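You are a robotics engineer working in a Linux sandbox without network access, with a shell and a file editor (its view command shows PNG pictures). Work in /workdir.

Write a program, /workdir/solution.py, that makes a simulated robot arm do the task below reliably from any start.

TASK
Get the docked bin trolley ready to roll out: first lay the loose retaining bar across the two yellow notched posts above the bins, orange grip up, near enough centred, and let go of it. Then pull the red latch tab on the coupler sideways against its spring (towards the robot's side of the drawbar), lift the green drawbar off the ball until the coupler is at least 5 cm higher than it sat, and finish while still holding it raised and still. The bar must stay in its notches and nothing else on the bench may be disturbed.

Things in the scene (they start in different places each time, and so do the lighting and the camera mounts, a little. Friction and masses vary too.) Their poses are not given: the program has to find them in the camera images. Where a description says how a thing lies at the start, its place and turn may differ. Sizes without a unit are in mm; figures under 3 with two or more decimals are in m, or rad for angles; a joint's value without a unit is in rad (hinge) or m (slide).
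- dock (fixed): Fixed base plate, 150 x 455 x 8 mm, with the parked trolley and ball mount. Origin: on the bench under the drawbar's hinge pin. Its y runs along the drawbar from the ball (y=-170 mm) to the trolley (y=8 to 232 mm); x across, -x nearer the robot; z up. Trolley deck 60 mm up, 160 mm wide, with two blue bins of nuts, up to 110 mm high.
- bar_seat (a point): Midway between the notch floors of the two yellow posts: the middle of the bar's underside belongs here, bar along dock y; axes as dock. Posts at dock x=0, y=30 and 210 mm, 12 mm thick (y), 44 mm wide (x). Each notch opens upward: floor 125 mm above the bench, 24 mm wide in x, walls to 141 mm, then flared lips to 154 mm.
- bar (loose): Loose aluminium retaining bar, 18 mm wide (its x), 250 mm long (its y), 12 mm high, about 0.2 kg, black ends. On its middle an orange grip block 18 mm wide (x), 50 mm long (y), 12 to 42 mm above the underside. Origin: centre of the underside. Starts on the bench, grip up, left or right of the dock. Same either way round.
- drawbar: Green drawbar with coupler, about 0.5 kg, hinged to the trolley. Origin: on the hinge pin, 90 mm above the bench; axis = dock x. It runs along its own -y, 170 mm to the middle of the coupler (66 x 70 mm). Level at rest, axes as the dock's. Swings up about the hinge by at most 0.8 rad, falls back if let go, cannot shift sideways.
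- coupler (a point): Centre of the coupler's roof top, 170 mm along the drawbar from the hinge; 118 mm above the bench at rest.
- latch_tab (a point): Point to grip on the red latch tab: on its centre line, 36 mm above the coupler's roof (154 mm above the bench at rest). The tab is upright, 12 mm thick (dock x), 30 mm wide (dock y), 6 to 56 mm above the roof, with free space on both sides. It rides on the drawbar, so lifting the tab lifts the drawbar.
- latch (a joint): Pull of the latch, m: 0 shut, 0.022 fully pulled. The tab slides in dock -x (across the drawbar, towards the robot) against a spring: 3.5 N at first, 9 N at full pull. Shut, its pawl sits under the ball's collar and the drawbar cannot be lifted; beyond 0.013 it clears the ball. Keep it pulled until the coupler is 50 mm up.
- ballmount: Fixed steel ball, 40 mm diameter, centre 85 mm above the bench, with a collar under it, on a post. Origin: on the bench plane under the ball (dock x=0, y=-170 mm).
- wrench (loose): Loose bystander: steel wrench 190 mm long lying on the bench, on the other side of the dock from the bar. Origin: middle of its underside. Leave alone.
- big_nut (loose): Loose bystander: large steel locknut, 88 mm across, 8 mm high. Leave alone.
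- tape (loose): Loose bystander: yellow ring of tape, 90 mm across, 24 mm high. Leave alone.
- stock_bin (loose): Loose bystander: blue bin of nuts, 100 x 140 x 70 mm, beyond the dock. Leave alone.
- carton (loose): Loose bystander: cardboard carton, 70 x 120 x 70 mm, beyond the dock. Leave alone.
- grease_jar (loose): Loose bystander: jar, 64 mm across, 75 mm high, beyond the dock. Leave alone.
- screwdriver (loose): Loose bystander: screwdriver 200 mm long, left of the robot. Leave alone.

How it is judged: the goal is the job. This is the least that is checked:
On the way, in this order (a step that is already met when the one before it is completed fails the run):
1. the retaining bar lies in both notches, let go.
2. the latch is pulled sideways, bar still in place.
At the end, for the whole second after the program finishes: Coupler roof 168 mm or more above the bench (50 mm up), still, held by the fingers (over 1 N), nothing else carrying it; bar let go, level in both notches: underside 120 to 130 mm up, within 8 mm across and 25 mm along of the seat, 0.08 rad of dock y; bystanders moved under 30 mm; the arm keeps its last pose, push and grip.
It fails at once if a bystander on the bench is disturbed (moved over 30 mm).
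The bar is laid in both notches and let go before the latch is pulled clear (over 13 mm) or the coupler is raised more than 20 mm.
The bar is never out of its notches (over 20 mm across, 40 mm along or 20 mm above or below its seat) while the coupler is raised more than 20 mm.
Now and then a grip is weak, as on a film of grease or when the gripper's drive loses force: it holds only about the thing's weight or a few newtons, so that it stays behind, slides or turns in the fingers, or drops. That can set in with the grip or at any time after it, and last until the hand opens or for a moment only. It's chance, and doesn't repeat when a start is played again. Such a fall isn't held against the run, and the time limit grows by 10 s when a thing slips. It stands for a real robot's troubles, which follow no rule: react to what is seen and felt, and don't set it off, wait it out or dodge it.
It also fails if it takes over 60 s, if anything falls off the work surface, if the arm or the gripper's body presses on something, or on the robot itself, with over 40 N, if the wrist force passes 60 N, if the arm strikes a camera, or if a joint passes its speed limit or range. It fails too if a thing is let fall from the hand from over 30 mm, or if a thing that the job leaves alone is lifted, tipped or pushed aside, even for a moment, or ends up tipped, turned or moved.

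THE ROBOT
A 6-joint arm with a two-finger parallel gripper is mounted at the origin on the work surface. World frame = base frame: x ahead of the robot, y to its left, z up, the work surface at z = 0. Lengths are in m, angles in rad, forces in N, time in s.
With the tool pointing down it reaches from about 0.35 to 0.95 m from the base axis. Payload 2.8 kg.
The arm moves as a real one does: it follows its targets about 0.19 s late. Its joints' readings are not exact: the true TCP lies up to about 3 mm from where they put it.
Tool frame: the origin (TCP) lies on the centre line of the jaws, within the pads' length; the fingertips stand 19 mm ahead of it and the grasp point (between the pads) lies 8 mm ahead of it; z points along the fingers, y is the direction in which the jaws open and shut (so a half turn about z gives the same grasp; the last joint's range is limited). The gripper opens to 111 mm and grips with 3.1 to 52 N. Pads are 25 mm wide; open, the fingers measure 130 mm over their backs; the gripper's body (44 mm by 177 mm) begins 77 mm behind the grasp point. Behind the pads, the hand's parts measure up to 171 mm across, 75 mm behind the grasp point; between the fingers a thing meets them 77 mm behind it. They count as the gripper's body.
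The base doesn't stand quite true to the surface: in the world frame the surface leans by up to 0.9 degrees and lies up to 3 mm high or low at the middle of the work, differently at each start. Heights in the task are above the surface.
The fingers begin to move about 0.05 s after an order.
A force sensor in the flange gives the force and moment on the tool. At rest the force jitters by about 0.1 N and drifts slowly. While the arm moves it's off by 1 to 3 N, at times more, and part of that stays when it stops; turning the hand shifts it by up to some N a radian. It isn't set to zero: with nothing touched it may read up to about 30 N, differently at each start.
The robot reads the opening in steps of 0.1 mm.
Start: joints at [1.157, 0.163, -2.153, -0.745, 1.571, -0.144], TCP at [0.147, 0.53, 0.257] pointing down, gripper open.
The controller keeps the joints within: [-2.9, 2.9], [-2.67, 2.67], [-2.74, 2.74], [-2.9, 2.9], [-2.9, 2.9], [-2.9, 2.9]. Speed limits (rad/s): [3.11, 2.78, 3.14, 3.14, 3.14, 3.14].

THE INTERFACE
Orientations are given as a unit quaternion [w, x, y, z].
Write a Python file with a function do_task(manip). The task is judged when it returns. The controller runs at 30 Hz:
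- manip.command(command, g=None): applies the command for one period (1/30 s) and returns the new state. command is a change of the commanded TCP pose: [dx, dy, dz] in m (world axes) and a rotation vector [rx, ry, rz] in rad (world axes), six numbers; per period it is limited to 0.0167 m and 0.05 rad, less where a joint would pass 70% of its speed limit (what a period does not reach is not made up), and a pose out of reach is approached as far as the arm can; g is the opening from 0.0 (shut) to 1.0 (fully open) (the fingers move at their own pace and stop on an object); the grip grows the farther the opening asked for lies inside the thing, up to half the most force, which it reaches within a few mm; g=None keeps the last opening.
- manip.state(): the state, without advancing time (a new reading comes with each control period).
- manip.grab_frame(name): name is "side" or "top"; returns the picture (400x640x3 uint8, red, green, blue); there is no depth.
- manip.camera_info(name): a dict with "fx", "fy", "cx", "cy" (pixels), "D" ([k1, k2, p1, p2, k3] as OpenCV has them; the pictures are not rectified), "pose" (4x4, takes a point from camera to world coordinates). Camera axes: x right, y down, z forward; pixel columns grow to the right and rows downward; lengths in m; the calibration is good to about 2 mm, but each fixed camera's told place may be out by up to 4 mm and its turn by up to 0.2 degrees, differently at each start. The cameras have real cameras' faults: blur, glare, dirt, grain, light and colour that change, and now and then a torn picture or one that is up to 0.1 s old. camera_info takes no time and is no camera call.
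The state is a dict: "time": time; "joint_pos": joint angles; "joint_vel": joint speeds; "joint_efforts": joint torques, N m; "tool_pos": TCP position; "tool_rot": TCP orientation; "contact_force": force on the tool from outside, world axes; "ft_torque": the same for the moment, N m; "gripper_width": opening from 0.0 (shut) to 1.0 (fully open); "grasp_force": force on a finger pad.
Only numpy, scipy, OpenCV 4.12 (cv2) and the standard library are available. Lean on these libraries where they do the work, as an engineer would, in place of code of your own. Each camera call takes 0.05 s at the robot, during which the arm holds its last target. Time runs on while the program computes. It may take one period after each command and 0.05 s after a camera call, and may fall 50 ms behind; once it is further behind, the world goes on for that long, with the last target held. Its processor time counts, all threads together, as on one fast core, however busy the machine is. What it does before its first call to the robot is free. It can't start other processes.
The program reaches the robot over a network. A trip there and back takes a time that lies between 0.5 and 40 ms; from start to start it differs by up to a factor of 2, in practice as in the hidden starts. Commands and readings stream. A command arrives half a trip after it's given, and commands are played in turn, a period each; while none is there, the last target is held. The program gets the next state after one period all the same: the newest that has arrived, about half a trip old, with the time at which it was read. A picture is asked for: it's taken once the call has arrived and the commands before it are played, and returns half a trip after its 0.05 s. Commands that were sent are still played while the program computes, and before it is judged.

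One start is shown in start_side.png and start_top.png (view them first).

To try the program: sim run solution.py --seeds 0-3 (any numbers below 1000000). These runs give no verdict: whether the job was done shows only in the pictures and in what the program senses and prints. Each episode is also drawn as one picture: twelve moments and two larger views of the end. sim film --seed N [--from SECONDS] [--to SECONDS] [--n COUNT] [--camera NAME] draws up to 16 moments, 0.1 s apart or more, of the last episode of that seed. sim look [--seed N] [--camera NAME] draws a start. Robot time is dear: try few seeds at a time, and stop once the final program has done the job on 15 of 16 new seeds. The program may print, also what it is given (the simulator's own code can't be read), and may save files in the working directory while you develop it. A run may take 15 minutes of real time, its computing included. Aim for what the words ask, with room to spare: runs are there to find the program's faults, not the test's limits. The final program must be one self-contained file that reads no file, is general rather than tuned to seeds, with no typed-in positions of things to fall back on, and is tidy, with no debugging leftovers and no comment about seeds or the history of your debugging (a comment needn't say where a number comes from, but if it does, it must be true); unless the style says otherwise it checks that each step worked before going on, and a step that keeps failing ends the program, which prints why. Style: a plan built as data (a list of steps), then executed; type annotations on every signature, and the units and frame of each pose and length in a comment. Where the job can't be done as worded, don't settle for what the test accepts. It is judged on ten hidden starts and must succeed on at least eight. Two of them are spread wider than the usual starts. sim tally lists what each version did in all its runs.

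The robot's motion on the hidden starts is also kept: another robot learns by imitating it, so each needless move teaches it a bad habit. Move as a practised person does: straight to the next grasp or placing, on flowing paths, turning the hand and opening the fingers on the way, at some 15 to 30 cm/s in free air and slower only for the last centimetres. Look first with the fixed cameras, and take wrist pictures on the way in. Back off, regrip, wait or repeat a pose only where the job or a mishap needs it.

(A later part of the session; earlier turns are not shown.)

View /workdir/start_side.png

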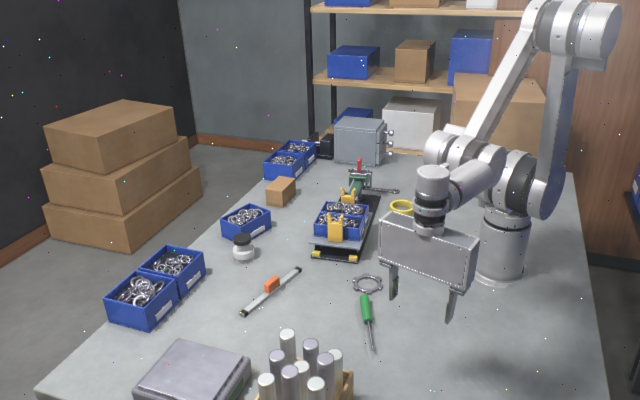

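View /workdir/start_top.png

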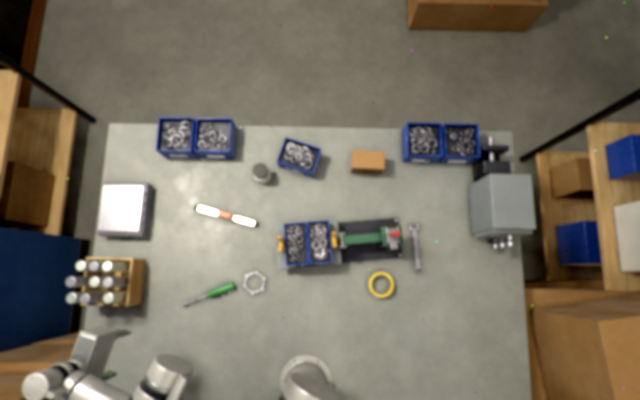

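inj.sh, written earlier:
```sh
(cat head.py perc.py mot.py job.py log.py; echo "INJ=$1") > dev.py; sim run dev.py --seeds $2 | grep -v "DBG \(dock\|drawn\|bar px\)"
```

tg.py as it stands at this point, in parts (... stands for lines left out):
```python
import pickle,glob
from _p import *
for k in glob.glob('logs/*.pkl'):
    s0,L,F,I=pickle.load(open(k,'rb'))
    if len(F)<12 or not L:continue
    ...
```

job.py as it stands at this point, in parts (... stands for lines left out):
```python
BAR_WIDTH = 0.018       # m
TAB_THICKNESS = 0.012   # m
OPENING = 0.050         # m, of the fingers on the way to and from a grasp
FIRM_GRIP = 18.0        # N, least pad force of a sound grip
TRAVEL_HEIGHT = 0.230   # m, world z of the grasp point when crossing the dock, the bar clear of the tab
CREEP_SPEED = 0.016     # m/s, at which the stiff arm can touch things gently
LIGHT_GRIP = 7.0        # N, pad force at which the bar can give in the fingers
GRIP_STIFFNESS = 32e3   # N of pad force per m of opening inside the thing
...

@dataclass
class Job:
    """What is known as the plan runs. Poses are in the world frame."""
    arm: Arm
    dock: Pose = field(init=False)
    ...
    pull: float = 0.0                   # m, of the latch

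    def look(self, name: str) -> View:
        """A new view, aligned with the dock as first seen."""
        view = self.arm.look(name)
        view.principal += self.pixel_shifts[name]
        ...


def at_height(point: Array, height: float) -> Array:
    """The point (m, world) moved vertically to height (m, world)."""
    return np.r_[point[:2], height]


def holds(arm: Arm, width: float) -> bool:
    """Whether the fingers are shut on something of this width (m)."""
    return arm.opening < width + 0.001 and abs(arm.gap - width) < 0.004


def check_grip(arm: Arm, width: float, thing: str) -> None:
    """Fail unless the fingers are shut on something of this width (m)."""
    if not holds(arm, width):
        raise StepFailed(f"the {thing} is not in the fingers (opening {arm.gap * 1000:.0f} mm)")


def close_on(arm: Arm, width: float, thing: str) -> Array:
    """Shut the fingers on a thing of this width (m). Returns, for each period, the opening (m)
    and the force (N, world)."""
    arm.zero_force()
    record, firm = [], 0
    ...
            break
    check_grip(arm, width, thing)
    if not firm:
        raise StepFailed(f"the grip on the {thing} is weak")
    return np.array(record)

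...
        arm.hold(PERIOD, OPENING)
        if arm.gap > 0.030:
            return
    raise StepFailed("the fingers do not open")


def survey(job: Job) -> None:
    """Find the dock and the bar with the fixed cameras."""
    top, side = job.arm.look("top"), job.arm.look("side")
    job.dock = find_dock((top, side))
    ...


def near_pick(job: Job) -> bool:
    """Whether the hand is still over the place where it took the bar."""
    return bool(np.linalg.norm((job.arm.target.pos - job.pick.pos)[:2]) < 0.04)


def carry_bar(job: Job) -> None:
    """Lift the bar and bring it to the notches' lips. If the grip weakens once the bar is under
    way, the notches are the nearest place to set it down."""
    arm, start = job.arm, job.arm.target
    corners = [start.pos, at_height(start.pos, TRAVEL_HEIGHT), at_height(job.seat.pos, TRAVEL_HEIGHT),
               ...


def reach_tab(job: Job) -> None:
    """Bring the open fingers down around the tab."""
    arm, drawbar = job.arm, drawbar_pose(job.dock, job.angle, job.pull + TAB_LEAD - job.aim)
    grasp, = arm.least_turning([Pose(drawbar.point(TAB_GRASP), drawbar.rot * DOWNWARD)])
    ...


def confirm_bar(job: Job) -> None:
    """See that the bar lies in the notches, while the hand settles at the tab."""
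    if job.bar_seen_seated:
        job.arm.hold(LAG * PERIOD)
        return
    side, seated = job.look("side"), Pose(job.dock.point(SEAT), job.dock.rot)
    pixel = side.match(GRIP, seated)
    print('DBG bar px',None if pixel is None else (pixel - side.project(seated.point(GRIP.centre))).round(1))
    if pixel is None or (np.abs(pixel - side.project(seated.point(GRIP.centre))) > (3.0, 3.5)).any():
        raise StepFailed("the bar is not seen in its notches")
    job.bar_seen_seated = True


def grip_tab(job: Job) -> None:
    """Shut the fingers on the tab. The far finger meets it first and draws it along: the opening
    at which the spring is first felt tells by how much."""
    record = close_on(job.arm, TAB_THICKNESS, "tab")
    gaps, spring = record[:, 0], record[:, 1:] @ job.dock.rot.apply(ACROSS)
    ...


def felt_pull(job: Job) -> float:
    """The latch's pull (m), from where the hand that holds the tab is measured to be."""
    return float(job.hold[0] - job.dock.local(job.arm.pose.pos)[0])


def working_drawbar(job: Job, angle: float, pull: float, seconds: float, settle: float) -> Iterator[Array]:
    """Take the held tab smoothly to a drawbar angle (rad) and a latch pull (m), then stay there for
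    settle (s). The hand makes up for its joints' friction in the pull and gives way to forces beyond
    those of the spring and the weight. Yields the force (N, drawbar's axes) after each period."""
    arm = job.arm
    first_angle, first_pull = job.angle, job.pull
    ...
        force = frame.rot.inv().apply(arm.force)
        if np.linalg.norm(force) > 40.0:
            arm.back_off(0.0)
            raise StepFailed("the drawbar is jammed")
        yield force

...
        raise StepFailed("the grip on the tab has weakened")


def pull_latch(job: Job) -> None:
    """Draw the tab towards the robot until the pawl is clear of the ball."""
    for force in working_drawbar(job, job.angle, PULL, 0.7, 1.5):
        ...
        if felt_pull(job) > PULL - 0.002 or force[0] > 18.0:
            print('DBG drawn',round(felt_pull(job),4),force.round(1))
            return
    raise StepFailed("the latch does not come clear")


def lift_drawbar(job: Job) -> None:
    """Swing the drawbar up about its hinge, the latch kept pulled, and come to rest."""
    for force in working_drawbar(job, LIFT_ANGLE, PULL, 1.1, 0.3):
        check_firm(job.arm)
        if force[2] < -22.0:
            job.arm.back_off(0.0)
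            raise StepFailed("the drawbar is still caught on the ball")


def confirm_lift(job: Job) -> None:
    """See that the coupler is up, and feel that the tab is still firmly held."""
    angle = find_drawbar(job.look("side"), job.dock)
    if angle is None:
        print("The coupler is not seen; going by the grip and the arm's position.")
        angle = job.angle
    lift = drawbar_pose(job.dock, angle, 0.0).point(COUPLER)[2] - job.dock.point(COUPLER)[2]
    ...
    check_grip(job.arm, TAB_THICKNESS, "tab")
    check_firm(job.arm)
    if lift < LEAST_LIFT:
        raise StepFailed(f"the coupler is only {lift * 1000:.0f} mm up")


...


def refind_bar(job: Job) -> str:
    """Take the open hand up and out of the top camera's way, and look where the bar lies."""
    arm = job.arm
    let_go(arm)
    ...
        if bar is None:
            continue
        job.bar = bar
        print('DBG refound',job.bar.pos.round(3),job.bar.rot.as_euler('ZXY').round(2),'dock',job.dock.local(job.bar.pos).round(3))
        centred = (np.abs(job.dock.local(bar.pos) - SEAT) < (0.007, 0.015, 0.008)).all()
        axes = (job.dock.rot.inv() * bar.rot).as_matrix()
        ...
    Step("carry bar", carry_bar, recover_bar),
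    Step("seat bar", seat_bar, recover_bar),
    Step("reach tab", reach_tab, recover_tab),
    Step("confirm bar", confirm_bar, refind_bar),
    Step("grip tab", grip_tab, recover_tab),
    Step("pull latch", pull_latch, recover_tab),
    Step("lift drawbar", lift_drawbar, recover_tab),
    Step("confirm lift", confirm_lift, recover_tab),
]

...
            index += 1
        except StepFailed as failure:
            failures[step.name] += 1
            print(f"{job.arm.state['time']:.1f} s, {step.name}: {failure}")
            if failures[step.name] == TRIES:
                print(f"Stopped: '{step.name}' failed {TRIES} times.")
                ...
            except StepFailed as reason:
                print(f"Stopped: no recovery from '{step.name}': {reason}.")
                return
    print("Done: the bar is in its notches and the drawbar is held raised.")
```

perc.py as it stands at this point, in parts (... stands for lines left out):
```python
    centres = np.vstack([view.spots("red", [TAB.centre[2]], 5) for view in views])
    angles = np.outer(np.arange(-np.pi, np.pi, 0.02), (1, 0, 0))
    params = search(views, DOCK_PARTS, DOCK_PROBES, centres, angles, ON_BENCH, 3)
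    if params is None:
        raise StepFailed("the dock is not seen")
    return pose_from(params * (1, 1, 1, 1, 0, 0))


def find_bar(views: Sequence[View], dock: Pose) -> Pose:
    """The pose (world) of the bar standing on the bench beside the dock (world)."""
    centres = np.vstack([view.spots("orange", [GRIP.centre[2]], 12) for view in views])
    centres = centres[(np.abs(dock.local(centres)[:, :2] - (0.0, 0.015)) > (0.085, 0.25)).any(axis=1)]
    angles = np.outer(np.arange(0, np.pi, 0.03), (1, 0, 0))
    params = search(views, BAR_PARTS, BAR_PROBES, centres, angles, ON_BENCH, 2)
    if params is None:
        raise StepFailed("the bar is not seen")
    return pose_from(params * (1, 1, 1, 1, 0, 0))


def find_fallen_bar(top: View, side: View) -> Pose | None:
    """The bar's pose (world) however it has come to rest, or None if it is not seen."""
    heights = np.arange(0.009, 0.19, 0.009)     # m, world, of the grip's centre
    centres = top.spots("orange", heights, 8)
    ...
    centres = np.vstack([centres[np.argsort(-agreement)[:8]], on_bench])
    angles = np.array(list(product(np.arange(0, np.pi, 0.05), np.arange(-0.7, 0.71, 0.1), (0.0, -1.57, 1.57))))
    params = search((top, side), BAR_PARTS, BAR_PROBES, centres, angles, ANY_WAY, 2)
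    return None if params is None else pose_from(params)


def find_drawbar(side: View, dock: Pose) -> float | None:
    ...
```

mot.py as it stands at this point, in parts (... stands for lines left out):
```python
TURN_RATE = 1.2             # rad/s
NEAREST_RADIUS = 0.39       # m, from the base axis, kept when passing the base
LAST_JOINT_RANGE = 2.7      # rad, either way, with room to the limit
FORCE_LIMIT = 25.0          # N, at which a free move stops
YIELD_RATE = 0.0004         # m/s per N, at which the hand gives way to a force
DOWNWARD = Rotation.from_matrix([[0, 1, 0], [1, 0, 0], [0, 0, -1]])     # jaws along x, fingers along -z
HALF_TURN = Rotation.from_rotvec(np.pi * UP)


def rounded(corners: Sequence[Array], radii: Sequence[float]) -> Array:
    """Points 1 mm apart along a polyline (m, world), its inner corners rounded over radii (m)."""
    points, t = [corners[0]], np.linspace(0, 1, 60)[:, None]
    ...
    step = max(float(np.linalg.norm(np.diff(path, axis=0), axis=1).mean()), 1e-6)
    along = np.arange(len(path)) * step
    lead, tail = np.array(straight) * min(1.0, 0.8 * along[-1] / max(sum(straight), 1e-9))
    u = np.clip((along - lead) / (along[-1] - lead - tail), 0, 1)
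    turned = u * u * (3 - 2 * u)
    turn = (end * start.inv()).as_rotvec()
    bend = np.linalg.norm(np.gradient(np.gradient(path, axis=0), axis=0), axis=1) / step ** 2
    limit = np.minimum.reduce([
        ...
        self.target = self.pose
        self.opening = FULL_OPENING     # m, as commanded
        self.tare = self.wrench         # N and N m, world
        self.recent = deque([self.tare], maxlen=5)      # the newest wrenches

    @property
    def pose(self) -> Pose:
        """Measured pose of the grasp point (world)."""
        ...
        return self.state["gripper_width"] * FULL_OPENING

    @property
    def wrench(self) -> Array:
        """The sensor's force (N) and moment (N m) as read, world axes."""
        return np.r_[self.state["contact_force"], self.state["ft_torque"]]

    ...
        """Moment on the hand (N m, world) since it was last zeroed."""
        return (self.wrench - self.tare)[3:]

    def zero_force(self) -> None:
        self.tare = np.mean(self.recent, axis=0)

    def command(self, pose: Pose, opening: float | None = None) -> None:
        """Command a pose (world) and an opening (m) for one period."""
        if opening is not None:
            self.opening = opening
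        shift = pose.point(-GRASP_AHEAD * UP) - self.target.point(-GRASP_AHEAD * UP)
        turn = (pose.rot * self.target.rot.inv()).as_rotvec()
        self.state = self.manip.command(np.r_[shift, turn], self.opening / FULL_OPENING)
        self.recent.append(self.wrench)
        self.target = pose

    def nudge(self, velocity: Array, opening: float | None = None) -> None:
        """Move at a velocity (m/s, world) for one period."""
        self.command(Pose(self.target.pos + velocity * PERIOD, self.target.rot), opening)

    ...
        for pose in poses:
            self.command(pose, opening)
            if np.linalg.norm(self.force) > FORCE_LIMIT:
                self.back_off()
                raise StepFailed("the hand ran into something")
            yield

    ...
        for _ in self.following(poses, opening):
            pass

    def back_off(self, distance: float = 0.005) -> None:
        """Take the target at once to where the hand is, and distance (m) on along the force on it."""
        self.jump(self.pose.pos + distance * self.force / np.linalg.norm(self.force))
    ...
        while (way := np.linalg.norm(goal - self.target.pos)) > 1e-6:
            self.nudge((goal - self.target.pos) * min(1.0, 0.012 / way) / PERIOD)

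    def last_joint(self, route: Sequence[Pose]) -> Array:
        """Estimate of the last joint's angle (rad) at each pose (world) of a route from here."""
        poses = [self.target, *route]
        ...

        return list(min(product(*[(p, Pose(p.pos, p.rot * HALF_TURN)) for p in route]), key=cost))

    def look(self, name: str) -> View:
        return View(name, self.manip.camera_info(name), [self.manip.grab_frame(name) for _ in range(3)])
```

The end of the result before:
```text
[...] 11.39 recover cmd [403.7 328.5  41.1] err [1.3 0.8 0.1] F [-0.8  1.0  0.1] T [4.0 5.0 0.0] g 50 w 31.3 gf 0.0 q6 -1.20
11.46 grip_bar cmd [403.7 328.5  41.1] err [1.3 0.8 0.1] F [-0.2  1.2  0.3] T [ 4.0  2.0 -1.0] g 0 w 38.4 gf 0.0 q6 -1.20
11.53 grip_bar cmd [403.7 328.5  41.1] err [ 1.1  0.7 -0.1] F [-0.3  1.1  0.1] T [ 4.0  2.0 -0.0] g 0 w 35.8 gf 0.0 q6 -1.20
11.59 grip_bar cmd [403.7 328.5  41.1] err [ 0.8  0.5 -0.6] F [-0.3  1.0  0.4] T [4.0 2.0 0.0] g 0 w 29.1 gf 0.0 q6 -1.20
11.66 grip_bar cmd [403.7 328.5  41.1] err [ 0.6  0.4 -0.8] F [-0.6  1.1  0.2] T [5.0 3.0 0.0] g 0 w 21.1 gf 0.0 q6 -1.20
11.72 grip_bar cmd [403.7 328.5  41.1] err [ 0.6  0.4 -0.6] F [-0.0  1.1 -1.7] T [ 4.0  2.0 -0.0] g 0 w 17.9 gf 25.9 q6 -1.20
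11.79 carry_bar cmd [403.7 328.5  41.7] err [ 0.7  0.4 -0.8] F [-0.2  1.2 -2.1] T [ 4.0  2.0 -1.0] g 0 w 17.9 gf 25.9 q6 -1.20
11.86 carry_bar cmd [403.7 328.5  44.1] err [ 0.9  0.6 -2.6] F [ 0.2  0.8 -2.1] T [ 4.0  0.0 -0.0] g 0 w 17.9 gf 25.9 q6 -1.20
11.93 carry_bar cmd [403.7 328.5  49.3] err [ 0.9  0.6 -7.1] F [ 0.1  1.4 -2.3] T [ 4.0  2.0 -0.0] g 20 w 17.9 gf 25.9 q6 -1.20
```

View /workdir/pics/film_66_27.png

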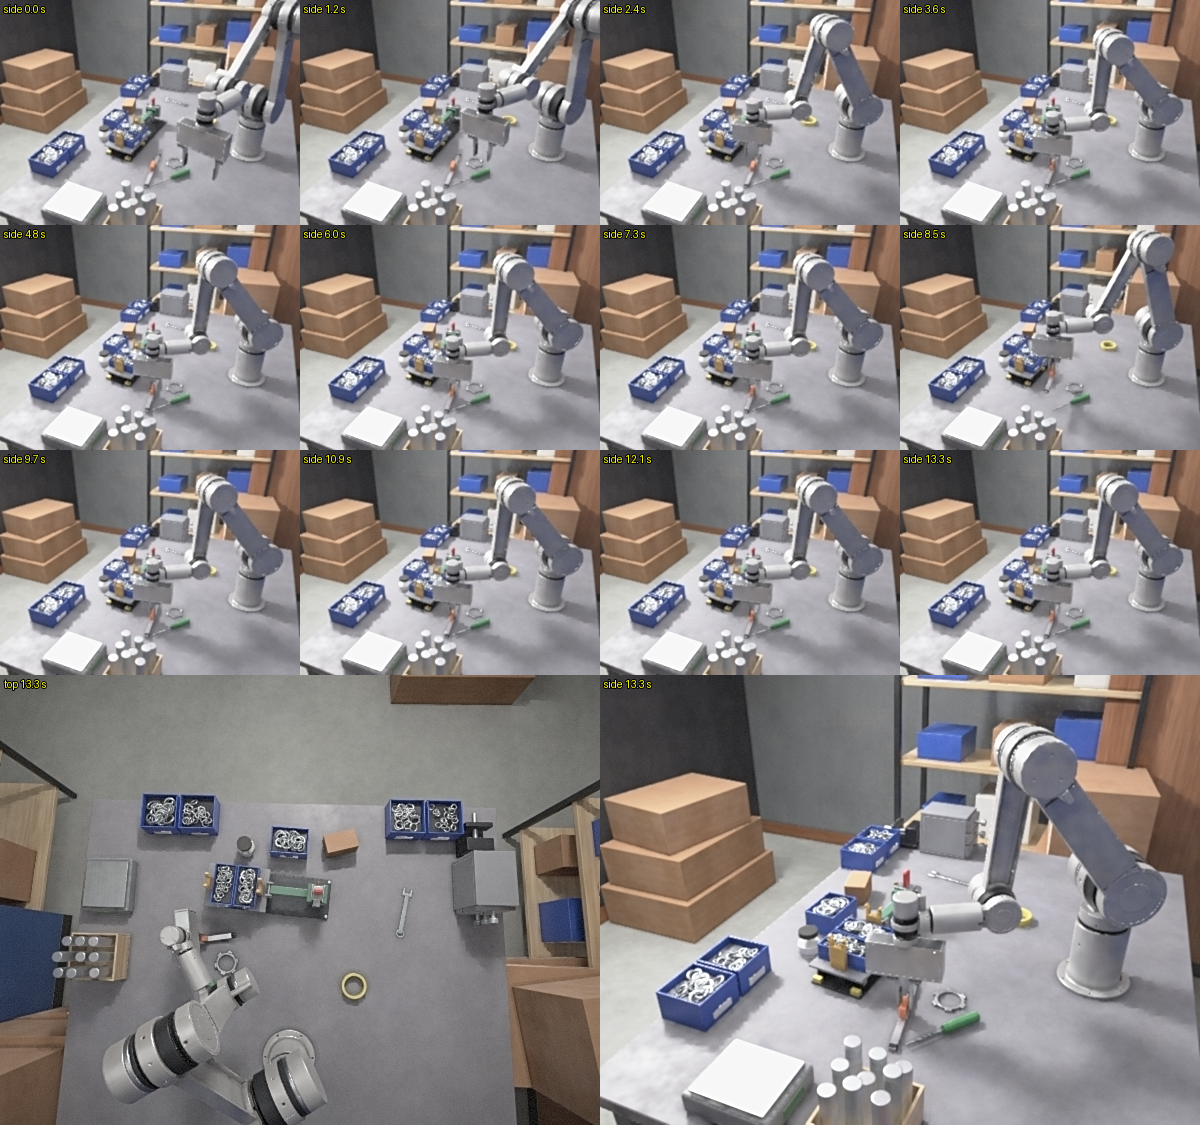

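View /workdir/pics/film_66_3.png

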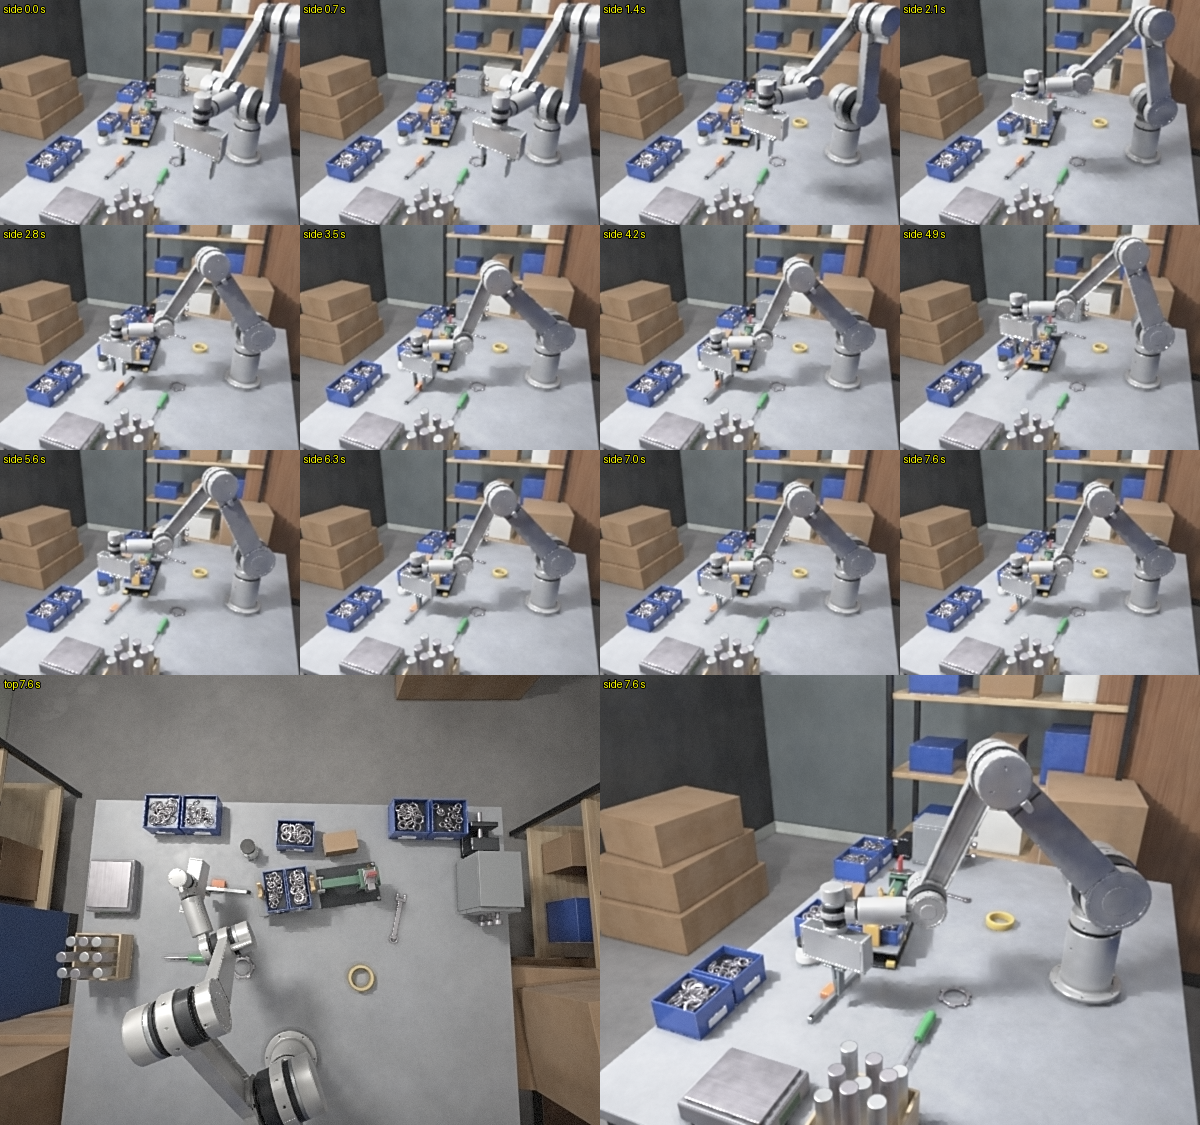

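```bash
cd /workdir; python3 - <<'E'
import pickle,glob
for k in glob.glob('logs/*.pkl'):
    s0,L,F,I=pickle.load(open(k,'rb'))
    print(k,[(l[0][:4],round(l[3]['time'],2),round(l[3]['grasp_force'],1)) for l in L if l[0] in('carry_bar','pull_latch','lift_drawbar') and l[3]['grasp_force']<22][:9])
E
cat > job.py <<'E'


# ---------------------------------------------------------------- the job

BAR_WIDTH = 0.018       # m
GRIP_LENGTH = 0.050     # m, of the bar's orange block
TAB_THICKNESS = 0.012   # m
OPENING = 0.050         # m, of the fingers on the way to and from the bar and the tab
WIDE_OPENING = 0.080    # m, for taking the orange block by its ends
LIGHT_GRIP = 7.0        # N, pad force at which the bar can give in the fingers
GRIP_STIFFNESS = 32e3   # N of pad force per m of opening inside the thing
SENSOR_LEVER = 0.2      # m, from the force sensor to the bar
TRAVEL_HEIGHT = 0.230   # m, world z of the grasp point when crossing the dock, the bar clear of the tab
CREEP_SPEED = 0.016     # m/s, at which the stiff arm touches things gently
AIM_BIAS = -0.003       # m, dock x: uncorrected, the hand arrives too far out on average
TAB_LEAD = 0.006        # m, dock -x: the tab is gripped off centre, on the side to which it can give
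PULL = 0.018            # m, of the latch: well clear of the ball and short of the stop
LIFT_ANGLE = 0.47       # rad, of the drawbar: the coupler 74 mm up
LEAST_LIFT = 0.058      # m, that the coupler must be seen to have risen
RIGHTING_LEAN = 0.62    # rad, of the hand to either side when it rolls a tipped bar upright
TRIES = 5               # failures of one step that end the program


@dataclass
class Job:
    """What is known as the plan runs. Poses are in the world frame."""
    arm: Arm
    dock: Pose = field(init=False)
    bar: Pose = field(init=False)       # where the bar was last seen
    bar_start: Pose = field(init=False) # where it first lay, a free place on the bench
    pick: Pose = field(init=False)      # of the hand where it takes the bar
    seat: Pose = field(init=False)      # of the hand with the bar in its notches
    hold_x: float = field(init=False)   # m, dock x of the hand that holds the tab, were the latch shut
    pixel_shifts: dict[str, Array] = field(default_factory=dict)    # px, seen minus modelled dock
    aim: float = AIM_BIAS               # m, dock x: added to the hand's goals on the dock
    bar_seen_seated: bool = False
    angle: float = 0.0                  # rad, of the drawbar
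    pull: float = 0.0                   # m, of the latch

    def look(self, name: str) -> View:
        """A new view, aligned with the dock as first seen."""
        view = self.arm.look(name)
        view.principal += self.pixel_shifts[name]
        return view


def at_height(point: Array, height: float) -> Array:
    """The point (m, world) moved vertically to height (m, world)."""
    return np.r_[point[:2], height]


def distance_across(a: Array, b: Array) -> float:
    """Horizontal distance (m) between two points (m, world)."""
    return float(np.linalg.norm((a - b)[:2]))


def holds(arm: Arm, width: float) -> bool:
    """Whether the fingers are shut on something of this width (m)."""
    return arm.opening < width + 0.001 and abs(arm.gap - width) < 0.004


def check_grip(arm: Arm, width: float, thing: str) -> None:
    """Fail unless the fingers are shut on something of this width (m)."""
    if not holds(arm, width):
        raise StepFailed(f"the {thing} is not in the fingers (opening {arm.gap * 1000:.0f} mm)")


def check_firm(arm: Arm, thing: str) -> None:
    """Fail if the grip has lost its force."""
    if arm.grip_weak:
        raise StepFailed(f"the grip on the {thing} is weak")


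def close_on(arm: Arm, width: float, thing: str) -> Array:
    """Shut the fingers on a thing of this width (m). Returns, for each period, the opening (m)
    and the force (N, world)."""
    arm.zero_force()
    record = []
    for _ in range(round(1.0 / PERIOD)):
        arm.nudge(YIELD_RATE * beyond(arm.force, 10.0), 0.0)
        record.append([arm.gap, *arm.force])
        if min(list(arm.pad_forces)[-3:]) > FIRM_GRIP:
            break
    check_grip(arm, width, thing)
    check_firm(arm, thing)
    return np.array(record)


def let_go(arm: Arm, opening: float = OPENING) -> None:
    """Order an opening (m) and wait until the fingers are clear of what they held."""
    for _ in range(round(1.0 / PERIOD)):
        arm.hold(PERIOD, opening)
        if arm.gap > opening - 0.018:
            return
    raise StepFailed("the fingers do not open")


def reach_down(arm: Arm, goal: Pose, opening: float, end_speed: float = 0.0) -> None:
    """Swing over the dock and past the base, and come down on a pose (world) at end_speed (m/s),
    setting the opening (m) on the way."""
    start, above = arm.target.pos, at_height(goal.pos, max(TRAVEL_HEIGHT, goal.pos[2] + 0.07))
    corners, radii = [start, above, goal.pos], [min(0.13, 0.65 * (above[2] - goal.pos[2]))]
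    line = np.linspace(start, above, 50)
    nearest = line[np.argmin(np.linalg.norm(line[:, :2], axis=1))]
    radius = np.linalg.norm(nearest[:2])
    if distance_across(start, goal.pos) < 0.01 and start[2] < above[2]:
        corners, radii = [start, goal.pos], []
    elif radius < min(NEAREST_RADIUS, np.linalg.norm(above[:2]) - 0.02, np.linalg.norm(start[:2]) - 0.02):
        corners.insert(1, at_height(nearest * (NEAREST_RADIUS + 0.02) / radius, nearest[2]))
        radii.insert(0, 0.3)
    arm.follow(timed(rounded(corners, radii), arm.target.rot, goal.rot, (0.0, 0.09), end_speed), opening)


def set_down(arm: Arm, rest: Pose, width: float, sideways: Array | None = None) -> None:
    """Lower the bar, held lightly across width (m), towards the hand pose (world) at which it should
    rest, until it is carried. Given a direction (world), step aside from whatever pushes along it."""
    arm.zero_force()
    ease = not arm.grip_weak
    light = width - LIGHT_GRIP / GRIP_STIFFNESS     # m, opening
    pressed, calm = 0.0, 0.0        # s for which the bar has been carried; s since the last sidestep
    for tick in range(round(6.0 / PERIOD)):
        check_grip(arm, width, "bar")
        support, height = arm.force[2], arm.pose.pos[2] - rest.pos[2]
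        pressed, calm = (pressed + PERIOD if support > 3.5 else 0.0), calm + PERIOD
        # A weak grip lets the bar slide up in the fingers unfelt, hence the lower bound.
        if pressed > (0.0 if height < 0.007 else 0.8) or height < -0.008:
            print('DBG seat',((arm.pose.pos-rest.pos)*1e3).round(1),arm.force.round(1),round(arm.state['grasp_force'],1))
            arm.jump(at_height(arm.target.pos, arm.pose.pos[2] - 0.0005))
            return
        # The moment shows a sideways push (N) with less noise than the force does.
        push = 0.0 if sideways is None else arm.moment @ np.cross(sideways, UP) / SENSOR_LEVER
        if abs(push) > max(1.3, 0.5 * support) and calm > 0.25:
            print('DBG side',round(height*1e3,1),round(push,1),arm.force.round(1))
            step = np.clip(0.003 + 0.6 * (height - 0.018), 0.003, 0.006)    # m: wider higher up the lip
            level = arm.pose.pos[2] - 0.001 if support > 1.0 else arm.target.pos[2]
            arm.jump(at_height(arm.target.pos, level) + np.sign(push) * step * sideways)
            calm = 0.0
            continue
        if tick > LAG and support < 1.5:
            light += 0.2 * (arm.state["grasp_force"] - LIGHT_GRIP) / GRIP_STIFFNESS
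        arm.nudge(-CREEP_SPEED * np.clip((7.0 - support) / 5.0, -2.0, 1.0) * UP,
                  min(light, width + 0.0005) if ease else None)
    raise StepFailed("the bar does not come to rest")


# ---------------------------------------------------------------- steps with the bar

def survey(job: Job) -> None:
    """Find the dock and the bar with the fixed cameras."""
    views = job.arm.look("top"), job.arm.look("side")
    job.dock = find_dock(views)
    job.bar = job.bar_start = find_bar(views, job.dock)
    for view in views:
        shifts = [pixel - view.project(job.dock.point(part.centre))
                  for part in DOCK_PARTS if (pixel := view.match(part, job.dock)) is not None]
        job.pixel_shifts[view.name] = np.mean(shifts, axis=0) if shifts else np.zeros(2)
    print('DBG dock',job.dock.pos.round(3),job.dock.rot.as_rotvec()[2].round(2),'bar',job.bar.pos.round(3),job.bar.rot.as_rotvec()[2].round(2))


def bar_tipped(job: Job) -> bool:
    """Whether the bar lies on its side."""
    return bool(job.bar.rot.apply(UP)[2] < 0.6)


def right_bar(job: Job) -> None:
    """Take a tipped bar by the ends of its orange block, roll it nearly upright on the way to
    where it first lay, and let it settle there."""
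    arm = job.arm
    side = np.sign(job.bar.rot.apply(ACROSS)[2])        # the bar's x side that faces up
    # The hand in the bar's frame: jaws along the bar, leaning over the block, clear of the aluminium.
    hand = Pose(np.array([side * 0.009, 0.0, 0.033]),
                Rotation.from_euler("YX", [side * (np.pi / 2 - RIGHTING_LEAN), np.pi]))
    pick, = arm.least_turning([Pose(job.bar.point(hand.pos), job.bar.rot * hand.rot)])
    in_bar = job.bar.rot.inv() * pick.rot
    reach_down(arm, Pose(pick.pos + 0.012 * UP, pick.rot), WIDE_OPENING, CREEP_SPEED)
    arm.zero_force()
    while arm.force[2] < 3.0 and arm.pose.pos[2] > pick.pos[2] - 0.002:
        if arm.target.pos[2] < pick.pos[2] - 0.015:
            raise StepFailed("the hand does not get down to the tipped bar")
        arm.nudge(-CREEP_SPEED * UP)
    arm.jump(at_height(arm.target.pos, arm.pose.pos[2] + 0.001))
    print('DBG touch',(arm.pose.pos-pick.pos).round(4),arm.force.round(1))
    close_on(arm, GRIP_LENGTH, "bar")

    lean = Rotation.from_rotvec(-side * (np.pi / 2 - 2 * RIGHTING_LEAN) * ALONG)
    stands = [Pose(job.bar_start.pos + 0.003 * UP, job.bar_start.rot * way * lean)
              for way in (Rotation.identity(), HALF_TURN)]
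    rest = min((Pose(stand.point(hand.pos), stand.rot * in_bar) for stand in stands),
               key=lambda pose: arm.turning_cost([pose]))
    start = arm.target.pos
    top = TRAVEL_HEIGHT + 0.03 if distance_across(start, rest.pos) > 0.1 else start[2] + 0.12
    corners = [start, at_height(start, top), at_height(rest.pos, top), rest.pos + 0.015 * UP]
    for _ in arm.following(timed(rounded(corners, [0.04, 0.04]), arm.target.rot, rest.rot,
                                 (0.06, 0.05), CREEP_SPEED)):
        check_grip(arm, GRIP_LENGTH, "bar")
    set_down(arm, rest, GRIP_LENGTH)
    let_go(arm, WIDE_OPENING)
    refind_bar(job)
    if bar_tipped(job):
        raise StepFailed("the bar is still on its side")


def reach_bar(job: Job) -> None:
    """Bring the open fingers down around the bar's grip."""
    square = job.dock.rot * DOWNWARD
    job.pick, job.seat, _ = job.arm.least_turning([
        Pose(job.bar.point(BAR_GRASP), job.bar.rot * DOWNWARD),
        Pose(job.dock.point(SEAT + BAR_GRASP + job.aim * ACROSS), square),
        Pose(job.dock.point(TAB_GRASP), square)])
    reach_down(job.arm, job.pick, OPENING)
    job.arm.hold(0.1)


def grip_bar(job: Job) -> None:
    """Shut the fingers on the grip, which centres and squares the bar between them."""
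    close_on(job.arm, BAR_WIDTH, "bar")


def over_pick(job: Job) -> bool:
    """Whether the hand is still over the place where it took the bar."""
    return distance_across(job.arm.target.pos, job.pick.pos) < 0.04


def carry_bar(job: Job) -> None:
    """Lift the bar and bring it to the notches' lips. If the grip weakens once the bar is under
    way, the notches are the nearest place to set it down."""
    arm, start = job.arm, job.arm.target
    corners = [start.pos, at_height(start.pos, TRAVEL_HEIGHT), at_height(job.seat.pos, TRAVEL_HEIGHT),
               job.seat.pos + 0.027 * UP]
    lead = max(0.0, 0.16 - start.pos[2])    # m, risen before the bar's ends may swing
    slipped = False
    for _ in arm.following(timed(rounded(corners, [0.08, 0.04]), start.rot, job.seat.rot,
                                 (lead, 0.05), CREEP_SPEED)):
        check_grip(arm, BAR_WIDTH, "bar")
        if over_pick(job):
            check_firm(arm, "bar")
        slipped |= arm.state["grasp_force"] < FIRM_GRIP
        if slipped and np.linalg.norm(arm.target.pos - job.seat.pos) < 0.04:
            return      # the bar may hang lower now, so the slow descent starts early


def seat_bar(job: Job) -> None:
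    """Lay the bar in the notches and let go. Where they took it tells how far off the aim was."""
    set_down(job.arm, job.seat, BAR_WIDTH, job.dock.rot.apply(ACROSS))
    let_go(job.arm)
    job.aim = float(job.dock.local(job.arm.target.pos)[0])


def confirm_bar(job: Job) -> None:
    """See that the bar lies in the notches, while the hand settles at the tab."""
    if job.bar_seen_seated:
        job.arm.hold(LAG * PERIOD)
        return
    side, seated = job.look("side"), Pose(job.dock.point(SEAT), job.dock.rot)
    pixel = side.match(GRIP, seated)
    print('DBG bar px',None if pixel is None else (pixel - side.project(seated.point(GRIP.centre))).round(1))
    if pixel is None or (np.abs(pixel - side.project(seated.point(GRIP.centre))) > (3.0, 3.5)).any():
        raise StepFailed("the bar is not seen in its notches")
    job.bar_seen_seated = True


# ---------------------------------------------------------------- steps with the drawbar

def reach_tab(job: Job) -> None:
    """Bring the open fingers down around the tab."""
    arm, drawbar = job.arm, drawbar_pose(job.dock, job.angle, job.pull + TAB_LEAD - job.aim)
    grasp, = arm.least_turning([Pose(drawbar.point(TAB_GRASP), drawbar.rot * DOWNWARD)])
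    start, above = arm.target.pos, drawbar.point(TAB_GRASP + 0.055 * UP)
    corners, radii = [start, at_height(start, max(start[2], above[2])), above, grasp.pos], [0.04, 0.04]
    if (np.abs(drawbar.local(start) - TAB_GRASP) < (0.013, 0.06, 0.08)).all():
        corners, radii = [start, grasp.pos], []     # the fingers already straddle the tab's plane
    arm.follow(timed(rounded(corners, radii), arm.target.rot, grasp.rot, (0.03, 0.04), 0.0), OPENING)


def grip_tab(job: Job) -> None:
    """Shut the fingers on the tab. The far finger meets it first and draws it along: the opening
    at which the spring is first felt tells by how much."""
    record = close_on(job.arm, TAB_THICKNESS, "tab")
    gaps, spring = record[:, 0], record[:, 1:] @ job.dock.rot.apply(ACROSS)
    free = np.flatnonzero(spring < 2.0)
    if len(free) and free[-1] < len(gaps) - 1:
        job.pull = float(np.clip((gaps[free[-1]:free[-1] + 2].mean() - gaps[-1]) / 2, 0.0, 2 * TAB_LEAD))
    job.hold_x = float(job.dock.local(job.arm.pose.pos)[0]) + job.pull
    print('DBG pull0',round(job.pull*1e3,1),'xerr',round(job.hold_x*1e3,1))


def felt_pull(job: Job) -> float:
    """The latch's pull (m), from where the hand that holds the tab is measured to be."""
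    return job.hold_x - float(job.dock.local(job.arm.pose.pos)[0])


def working_drawbar(job: Job, angle: float, pull: float, seconds: float, settle: float) -> Iterator[Array]:
    """Take the held tab smoothly to a drawbar angle (rad) and a latch pull (m), then stay there for
    settle (s). The hand makes up for its joints' friction in the pull and gives way to forces beyond
    those of the spring and the weight. Yields the force (N, drawbar's axes) after each period."""
    arm = job.arm
    usual, slack = (6.0, 0.0, -2.0), (7.0, 3.0, 4.0)    # N, drawbar's axes
    first_angle, first_pull = job.angle, job.pull
    frame = drawbar_pose(job.dock, first_angle, first_pull)
    held, turned = frame.local(arm.target.pos), frame.rot.inv() * arm.target.rot    # the hand in that frame
    due = deque([first_pull] * LAG, maxlen=LAG)         # m, the pulls asked for in the last periods
    force = frame.rot.inv().apply(arm.force)
    for tick in range(round((seconds + settle) / PERIOD)):
        share = smoothstep((tick + 1) * PERIOD / seconds)
        job.angle = first_angle + share * (angle - first_angle)
        job.pull = first_pull + share * (pull - first_pull)
        excess = beyond(force - usual, slack)
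        held = held + PERIOD * YIELD_RATE * excess
        if excess[0] <= 0:
            held = held + PERIOD * 2.0 * (felt_pull(job) - due[0]) * ACROSS
        due.append(job.pull)
        frame = drawbar_pose(job.dock, job.angle, job.pull)
        arm.command(Pose(frame.point(held), frame.rot * turned))
        check_grip(arm, TAB_THICKNESS, "tab")
        force = frame.rot.inv().apply(arm.force)
        if np.linalg.norm(force) > 42.0:
            arm.jump(arm.pose.pos)
            raise StepFailed("the drawbar is jammed")
        yield force


def pull_latch(job: Job) -> None:
    """Draw the tab towards the robot until the pawl is clear of the ball or the latch at its stop."""
    for force in working_drawbar(job, job.angle, PULL, 0.7, 1.5):
        check_firm(job.arm, "tab")
        if felt_pull(job) > PULL - 0.002 or force[0] > 18.0:
            print('DBG drawn',round(felt_pull(job),4),force.round(1))
            return
    raise StepFailed("the latch does not come clear")


def lift_drawbar(job: Job) -> None:
    """Swing the drawbar up about its hinge, the latch kept pulled, and come to rest."""
    for force in working_drawbar(job, LIFT_ANGLE, PULL, 1.1, 0.3):
        check_firm(job.arm, "tab")
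        if force[2] < -24.0:
            job.arm.jump(job.arm.pose.pos)
            raise StepFailed("the drawbar is still caught on the ball")


def confirm_lift(job: Job) -> None:
    """See that the coupler is up, and feel that the tab is still firmly held."""
    angle = find_drawbar(job.look("side"), job.dock)
    if angle is None:
        print("The coupler is not seen; going by the grip and the arm's position.")
        angle = job.angle
    lift = drawbar_pose(job.dock, angle, 0.0).point(COUPLER)[2] - job.dock.point(COUPLER)[2]
    job.arm.hold(WEAK_PERIODS * PERIOD)
    print('DBG lift',round(lift*1e3),round(felt_pull(job),4),job.arm.force.round(1))
    check_grip(job.arm, TAB_THICKNESS, "tab")
    check_firm(job.arm, "tab")
    if lift < LEAST_LIFT:
        raise StepFailed(f"the coupler is only {lift * 1000:.0f} mm up")


# ---------------------------------------------------------------- recoveries: each names the step to go on from

def look_again(job: Job) -> str:
    """Give a passing fault in the pictures time to clear."""
    job.arm.hold(0.3)
    return "survey"


def recover_bar(job: Job) -> str:
    """Set a badly held bar back down to grip it anew; if it is out of the hand, find it again."""
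    arm = job.arm
    if not holds(arm, BAR_WIDTH):
        return refind_bar(job)
    if not over_pick(job):
        return "carry bar"
    start = arm.target.pos
    if start[2] - job.pick.pos[2] > 0.03:
        corners = [start, at_height(job.pick.pos, start[2]), job.pick.pos + 0.022 * UP]
        for _ in arm.following(timed(rounded(corners, [0.04]), arm.target.rot, job.pick.rot,
                                     (0.0, 0.0), CREEP_SPEED)):
            check_grip(arm, BAR_WIDTH, "bar")
    if start[2] - job.pick.pos[2] > 0.004:
        set_down(arm, job.pick, BAR_WIDTH)
    let_go(arm)
    return "reach bar"


def refind_bar(job: Job) -> str:
    """Take the open hand up and out of the top camera's way, and look where the bar lies."""
    arm = job.arm
    let_go(arm, max(OPENING, arm.opening, arm.gap + 0.02 if arm.opening < arm.gap else 0.0))
    camera_y = arm.manip.camera_info("top")["pose"][1, 3]
    for aside in (0.33, 0.55):      # m, from the top camera along world y
        start = arm.target
        offset = start.pos[1] - camera_y
        goal = np.array([start.pos[0], camera_y + np.copysign(max(aside, abs(offset)), offset),
                         TRAVEL_HEIGHT + 0.03])
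        goal[:2] *= min(1.0, 0.75 / np.linalg.norm(goal[:2]))
        upright = Rotation.align_vectors([-UP], [start.rot.apply(UP)])[0] * start.rot
        arm.follow(timed(rounded([start.pos, at_height(start.pos, goal[2]), goal], [0.04]),
                         start.rot, upright, (0.04, 0.0), 0.0))
        arm.hold(LAG * PERIOD)
        bar = find_fallen_bar(job.look("top"), job.look("side"), job.dock)
        if bar is not None:
            print('DBG refound',bar.pos.round(3),bar.rot.as_euler('ZXY').round(2),'dock',job.dock.local(bar.pos).round(3))
            centred = (np.abs(job.dock.local(bar.pos) - SEAT) < (0.007, 0.015, 0.008)).all()
            axes = (job.dock.rot.inv() * bar.rot).as_matrix()
            job.bar = bar
            job.bar_seen_seated = bool(centred and abs(axes[1, 1]) > 0.997 and axes[2, 2] > 0.9)
            return "reach tab" if job.bar_seen_seated else "right bar"
    raise StepFailed("the bar is not seen")


def recover_tab(job: Job) -> str:
    """Put the drawbar back on the ball if it is still held, let go, and see where it is."""
    arm = job.arm
    if holds(arm, TAB_THICKNESS) and job.angle > 0.0:
        seen = find_drawbar(job.look("side"), job.dock)
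        job.angle = job.angle if seen is None else min(job.angle, seen)
        for force in working_drawbar(job, 0.0, job.pull, 0.3 + 2.5 * job.angle, 0.1):
            if force[2] > 8.0:
                arm.jump(arm.pose.pos)
                break
    if holds(arm, TAB_THICKNESS) and job.pull > 2 * TAB_LEAD:
        for _ in working_drawbar(job, job.angle, TAB_LEAD, 0.4, 0.0):
            pass
    let_go(arm)
    seen = find_drawbar(job.look("side"), job.dock)
    job.angle, job.pull = (seen if seen is not None and seen > 0.05 else 0.0), 0.0
    print('DBG tab',seen)
    return "reach tab"


# ---------------------------------------------------------------- the plan

@dataclass(frozen=True)
class Step:
    """One step of the plan. Its action raises StepFailed if its check does not pass."""
    name: str
    action: Callable[[Job], None]
    recovery: Callable[[Job], str]
    only_if: Callable[[Job], bool] | None = None


PLAN = [
    Step("survey", survey, look_again),
    Step("right bar", right_bar, refind_bar, only_if=bar_tipped),
    Step("reach bar", reach_bar, refind_bar),
    Step("grip bar", grip_bar, recover_bar),
    Step("carry bar", carry_bar, recover_bar),
    Step("seat bar", seat_bar, recover_bar),
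    Step("reach tab", reach_tab, recover_tab),
    Step("confirm bar", confirm_bar, refind_bar),
    Step("grip tab", grip_tab, recover_tab),
    Step("pull latch", pull_latch, recover_tab),
    Step("lift drawbar", lift_drawbar, recover_tab),
    Step("confirm lift", confirm_lift, recover_tab),
]


def do_task(manip: Any) -> None:
    """Execute the plan. A failed step, or a failed recovery from it, is followed by its recovery."""
    job, names = Job(Arm(manip)), [step.name for step in PLAN]
    failures = dict.fromkeys(names, 0)
    index, recovering = 0, False
    while index < len(PLAN):
        step = PLAN[index]
        manip.tag = 'recover' if recovering else step.name.replace(' ','_') #DBG
        try:
            if recovering:
                index, recovering = names.index(step.recovery(job)), False
                continue
            if step.only_if is None or step.only_if(job):
                step.action(job)
            index += 1
        except StepFailed as failure:
            failures[step.name] += 1
            recovering = True
            print(f"{job.arm.state['time']:.1f} s, {step.name}: {failure}")
            if failures[step.name] == TRIES:
                print(f"Stopped: '{step.name}' failed {TRIES} times, the last time because {failure}.")
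                return
    print("Done: the bar is in its notches and the drawbar is held raised.")
E
python3 - <<'E'
s=open('mot.py').read()
def rep(a,b,new):
    global s
    i=s.index(a);j=s.index(b,i+1);s=s[:i]+new+s[j:]
s=s.replace("FORCE_LIMIT =","FIRM_GRIP = 18.0            # N, least pad force of a sound grip\nWEAK_PERIODS = 4            # periods below that force after which a grip counts as weak\nFORCE_LIMIT =")
s=s.replace("def rounded(",'''def smoothstep(u: Any) -> Any:
    """Rises from 0 to 1 as u does, without a jump in speed."""
    u = np.clip(u, 0.0, 1.0)
    return u * u * (3 - 2 * u)


def rounded(''')
s=s.replace('''    u = np.clip((along - lead) / (along[-1] - lead - tail), 0, 1)
    turned = u * u * (3 - 2 * u)
''','''    turned = smoothstep((along - lead) / (along[-1] - lead - tail))
''')
s=s.replace("maxlen=5)      # the newest wrenches\n","maxlen=5)      # the newest wrenches\n        self.pad_forces = deque([0.0], maxlen=WEAK_PERIODS)     # N, the newest\n")
s=s.replace("        self.recent.append(self.wrench)\n","        self.recent.append(self.wrench)\n        self.pad_forces.append(self.state[\"grasp_force\"])\n")
s=s.replace("    @property\n    def wrench",'''    @property
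    def grip_weak(self) -> bool:
        """Whether the pads have been short of force for more than an instant."""
        return max(self.pad_forces) < FIRM_GRIP

    @property
    def wrench''')
s=s.replace("                self.back_off()\n","                self.jump(self.pose.pos + 0.005 * self.force / np.linalg.norm(self.force))\n")
rep("    def back_off","    def jump","")
rep("    def last_joint","    def look(",'''    def turning_cost(self, route: Sequence[Pose]) -> float:
        """How far (rad) the hand turns along a route of poses (world) from here, plus a penalty
        if the last joint would leave its range."""
        poses = [self.target, *route]
        turns = np.array([(b.rot * a.rot.inv()).as_rotvec() for a, b in zip(poses, poses[1:])])
        bearings = np.unwrap([np.arctan2(pose.pos[1], pose.pos[0]) for pose in poses])
        last_joint = self.state["joint_pos"][5] + bearings[1:] - bearings[0] - np.cumsum(turns[:, 2])
        return float(np.linalg.norm(turns, axis=1).sum()
                     + 100 * max(0.0, np.abs(last_joint).max() - LAST_JOINT_RANGE))

    def least_turning(self, route: Sequence[Pose]) -> Sequence[Pose]:
        """The route (world), each pose as given or half turned about the fingers, whichever is cheapest."""
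        options = product(*[(pose, Pose(pose.pos, pose.rot * HALF_TURN)) for pose in route])
        return min(options, key=self.turning_cost)

''')
s=s.replace('''    def zero_force(self) -> None:
''','''    def zero_force(self) -> None:
        """Take the newest readings as no contact."""
''').replace('''opening: float | None = None) -> None:
        for _ in range(round''','''opening: float | None = None) -> None:
        """Keep the target for a time (s), with an opening (m)."""
        for _ in range(round''').replace('''    def look(self, name: str) -> View:
''','''    def look(self, name: str) -> View:
        """A view from a fixed camera, of three frames so that a torn one does no harm."""
''')
open('mot.py','w').write(s)
s=open('perc.py').read()
s=s.replace("def find_fallen_bar(top: View, side: View)","def find_fallen_bar(top: View, side: View, dock: Pose)").replace('''however it has come to rest, or None if it is not seen."""''','''however it has come to rest on or near the dock (world), or None if
    it is not seen."""''')
s=s.replace('''    return None if params is None else pose_from(params)
''','''    if params is None:
        return None
    if params[2] - dock.pos[2] < 0.017 and abs(params[4]) < 0.1:    # flat on the bench, upright or on a side
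        quarters = np.round(params[5] / (np.pi / 2))
        params = np.r_[params[:2], dock.pos[2] + 0.009 * abs(quarters), params[3], 0.0, quarters * np.pi / 2]
    return pose_from(params)
''')
open('perc.py','w').write(s)
E
sh inj.sh "{'2555':('carry_bar',.95,20,.25),'9642':('carry_bar',2.3,20,.25),'0690':('carry_bar',1.4,20,.25)}" 3,9,27
```

```text
logs/8269.pkl []
logs/9639.pkl []
logs/5301.pkl []
logs/6807.pkl []
logs/2555.pkl [('carr', 4.81, 0.0)]
logs/6506.pkl []
logs/3958.pkl []
logs/4720.pkl [('lift', 13.53, 3.9)]
logs/0690.pkl [('carr', 3.69, 14.7), ('carr', 6.09, 19.5), ('carr', 6.12, 7.5), ('carr', 8.09, 21.6), ('carr', 8.12, 15.6), ('carr', 11.96, 0.0)]
logs/9642.pkl [('carr', 6.91, 0.0), ('carr', 6.94, 0.0), ('carr', 6.97, 0.0), ('carr', 7.01, 0.0), ('carr', 7.04, 0.0), ('carr', 7.08, 0.0), ('carr', 7.11, 0.0), ('carr', 7.14, 0.0), ('carr', 7.17, 0.0)]
logs/4871.pkl []
seed 3: ran (25.27 s, 2.63 s of it while the program computed)
  peaks (forces smoothed over 0.04 s; joint_speed as a share of its limit): {'wrist_N': 53.6, 'joint_speed': 0.4}
  printed:
    log 2555
    5.2 s, carry bar: the bar is not in the fingers (opening 11 mm)
    DBG refound [0.64  0.268 0.013] [2.31 0.63 1.61] dock [0.087 0.353 0.012]
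    DBG touch [0.0013 0.0008 0.0176] [-16.9  -0.5  27.6]
    10.8 s, right bar: the bar is not in the fingers (opening 0 mm)
    DBG refound [ 0.613  0.29  -0.013] [ 2.91 -0.22  0.05] dock [ 0.064  0.379 -0.014]
    15.5 s, reach bar: the hand ran into something
    15.7 s, reach bar: the hand ran into something
    19.3 s, reach bar: the bar is not seen
    21.6 s, reach bar: the bar is not seen
    23.5 s, reach bar: the bar is not seen
    Stopped: 'reach bar' failed 5 times, the last time because the bar is not seen.
    t 23.975
seed 9: stopped at 13.69 s: the arm or the gripper's body pressed on something with over 40 N (arm forearm on latch_c3) (13.69 s, 0.95 s of it while the program computed)
  peaks (forces smoothed over 0.04 s; joint_speed as a share of its limit): {'wrist_N': 41.34, 'joint_speed': 0.26}
  printed:
    log 9642
    8.8 s, carry bar: the bar is not in the fingers (opening 11 mm)
    DBG refound [ 0.787 -0.051 -0.013] [ 1.69 -0.51  0.  ] dock [ 0.211 -0.071 -0.011]
seed 27: stopped at 21.15 s: the force at the wrist passed 60 N (21.15 s, 1.72 s of it while the program computed)
  peaks (forces smoothed over 0.04 s; joint_speed as a share of its limit): {'wrist_N': 61.37, 'joint_speed': 0.44}
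  printed:
    log 0690
    5.4 s, carry bar: the bar is not in the fingers (opening 11 mm)
    9.2 s, carry bar: the bar is not seen
    DBG refound [ 0.557 -0.082  0.128] [0.89 0.72 0.01] dock [-0.014 -0.162  0.127]
    14.3 s, grip bar: the bar is not in the fingers (opening 30 mm)
    DBG refound [0.473 0.476 0.008] [ 2.96 -0.25 -0.57] dock [-0.149  0.385  0.008]
seed 3 drawn, picture: /workdir/pics/film_69_3.png
seed 9 drawn, picture: /workdir/pics/film_69_9.png
seed 27 drawn, picture: /workdir/pics/film_69_27.png
3 run
```

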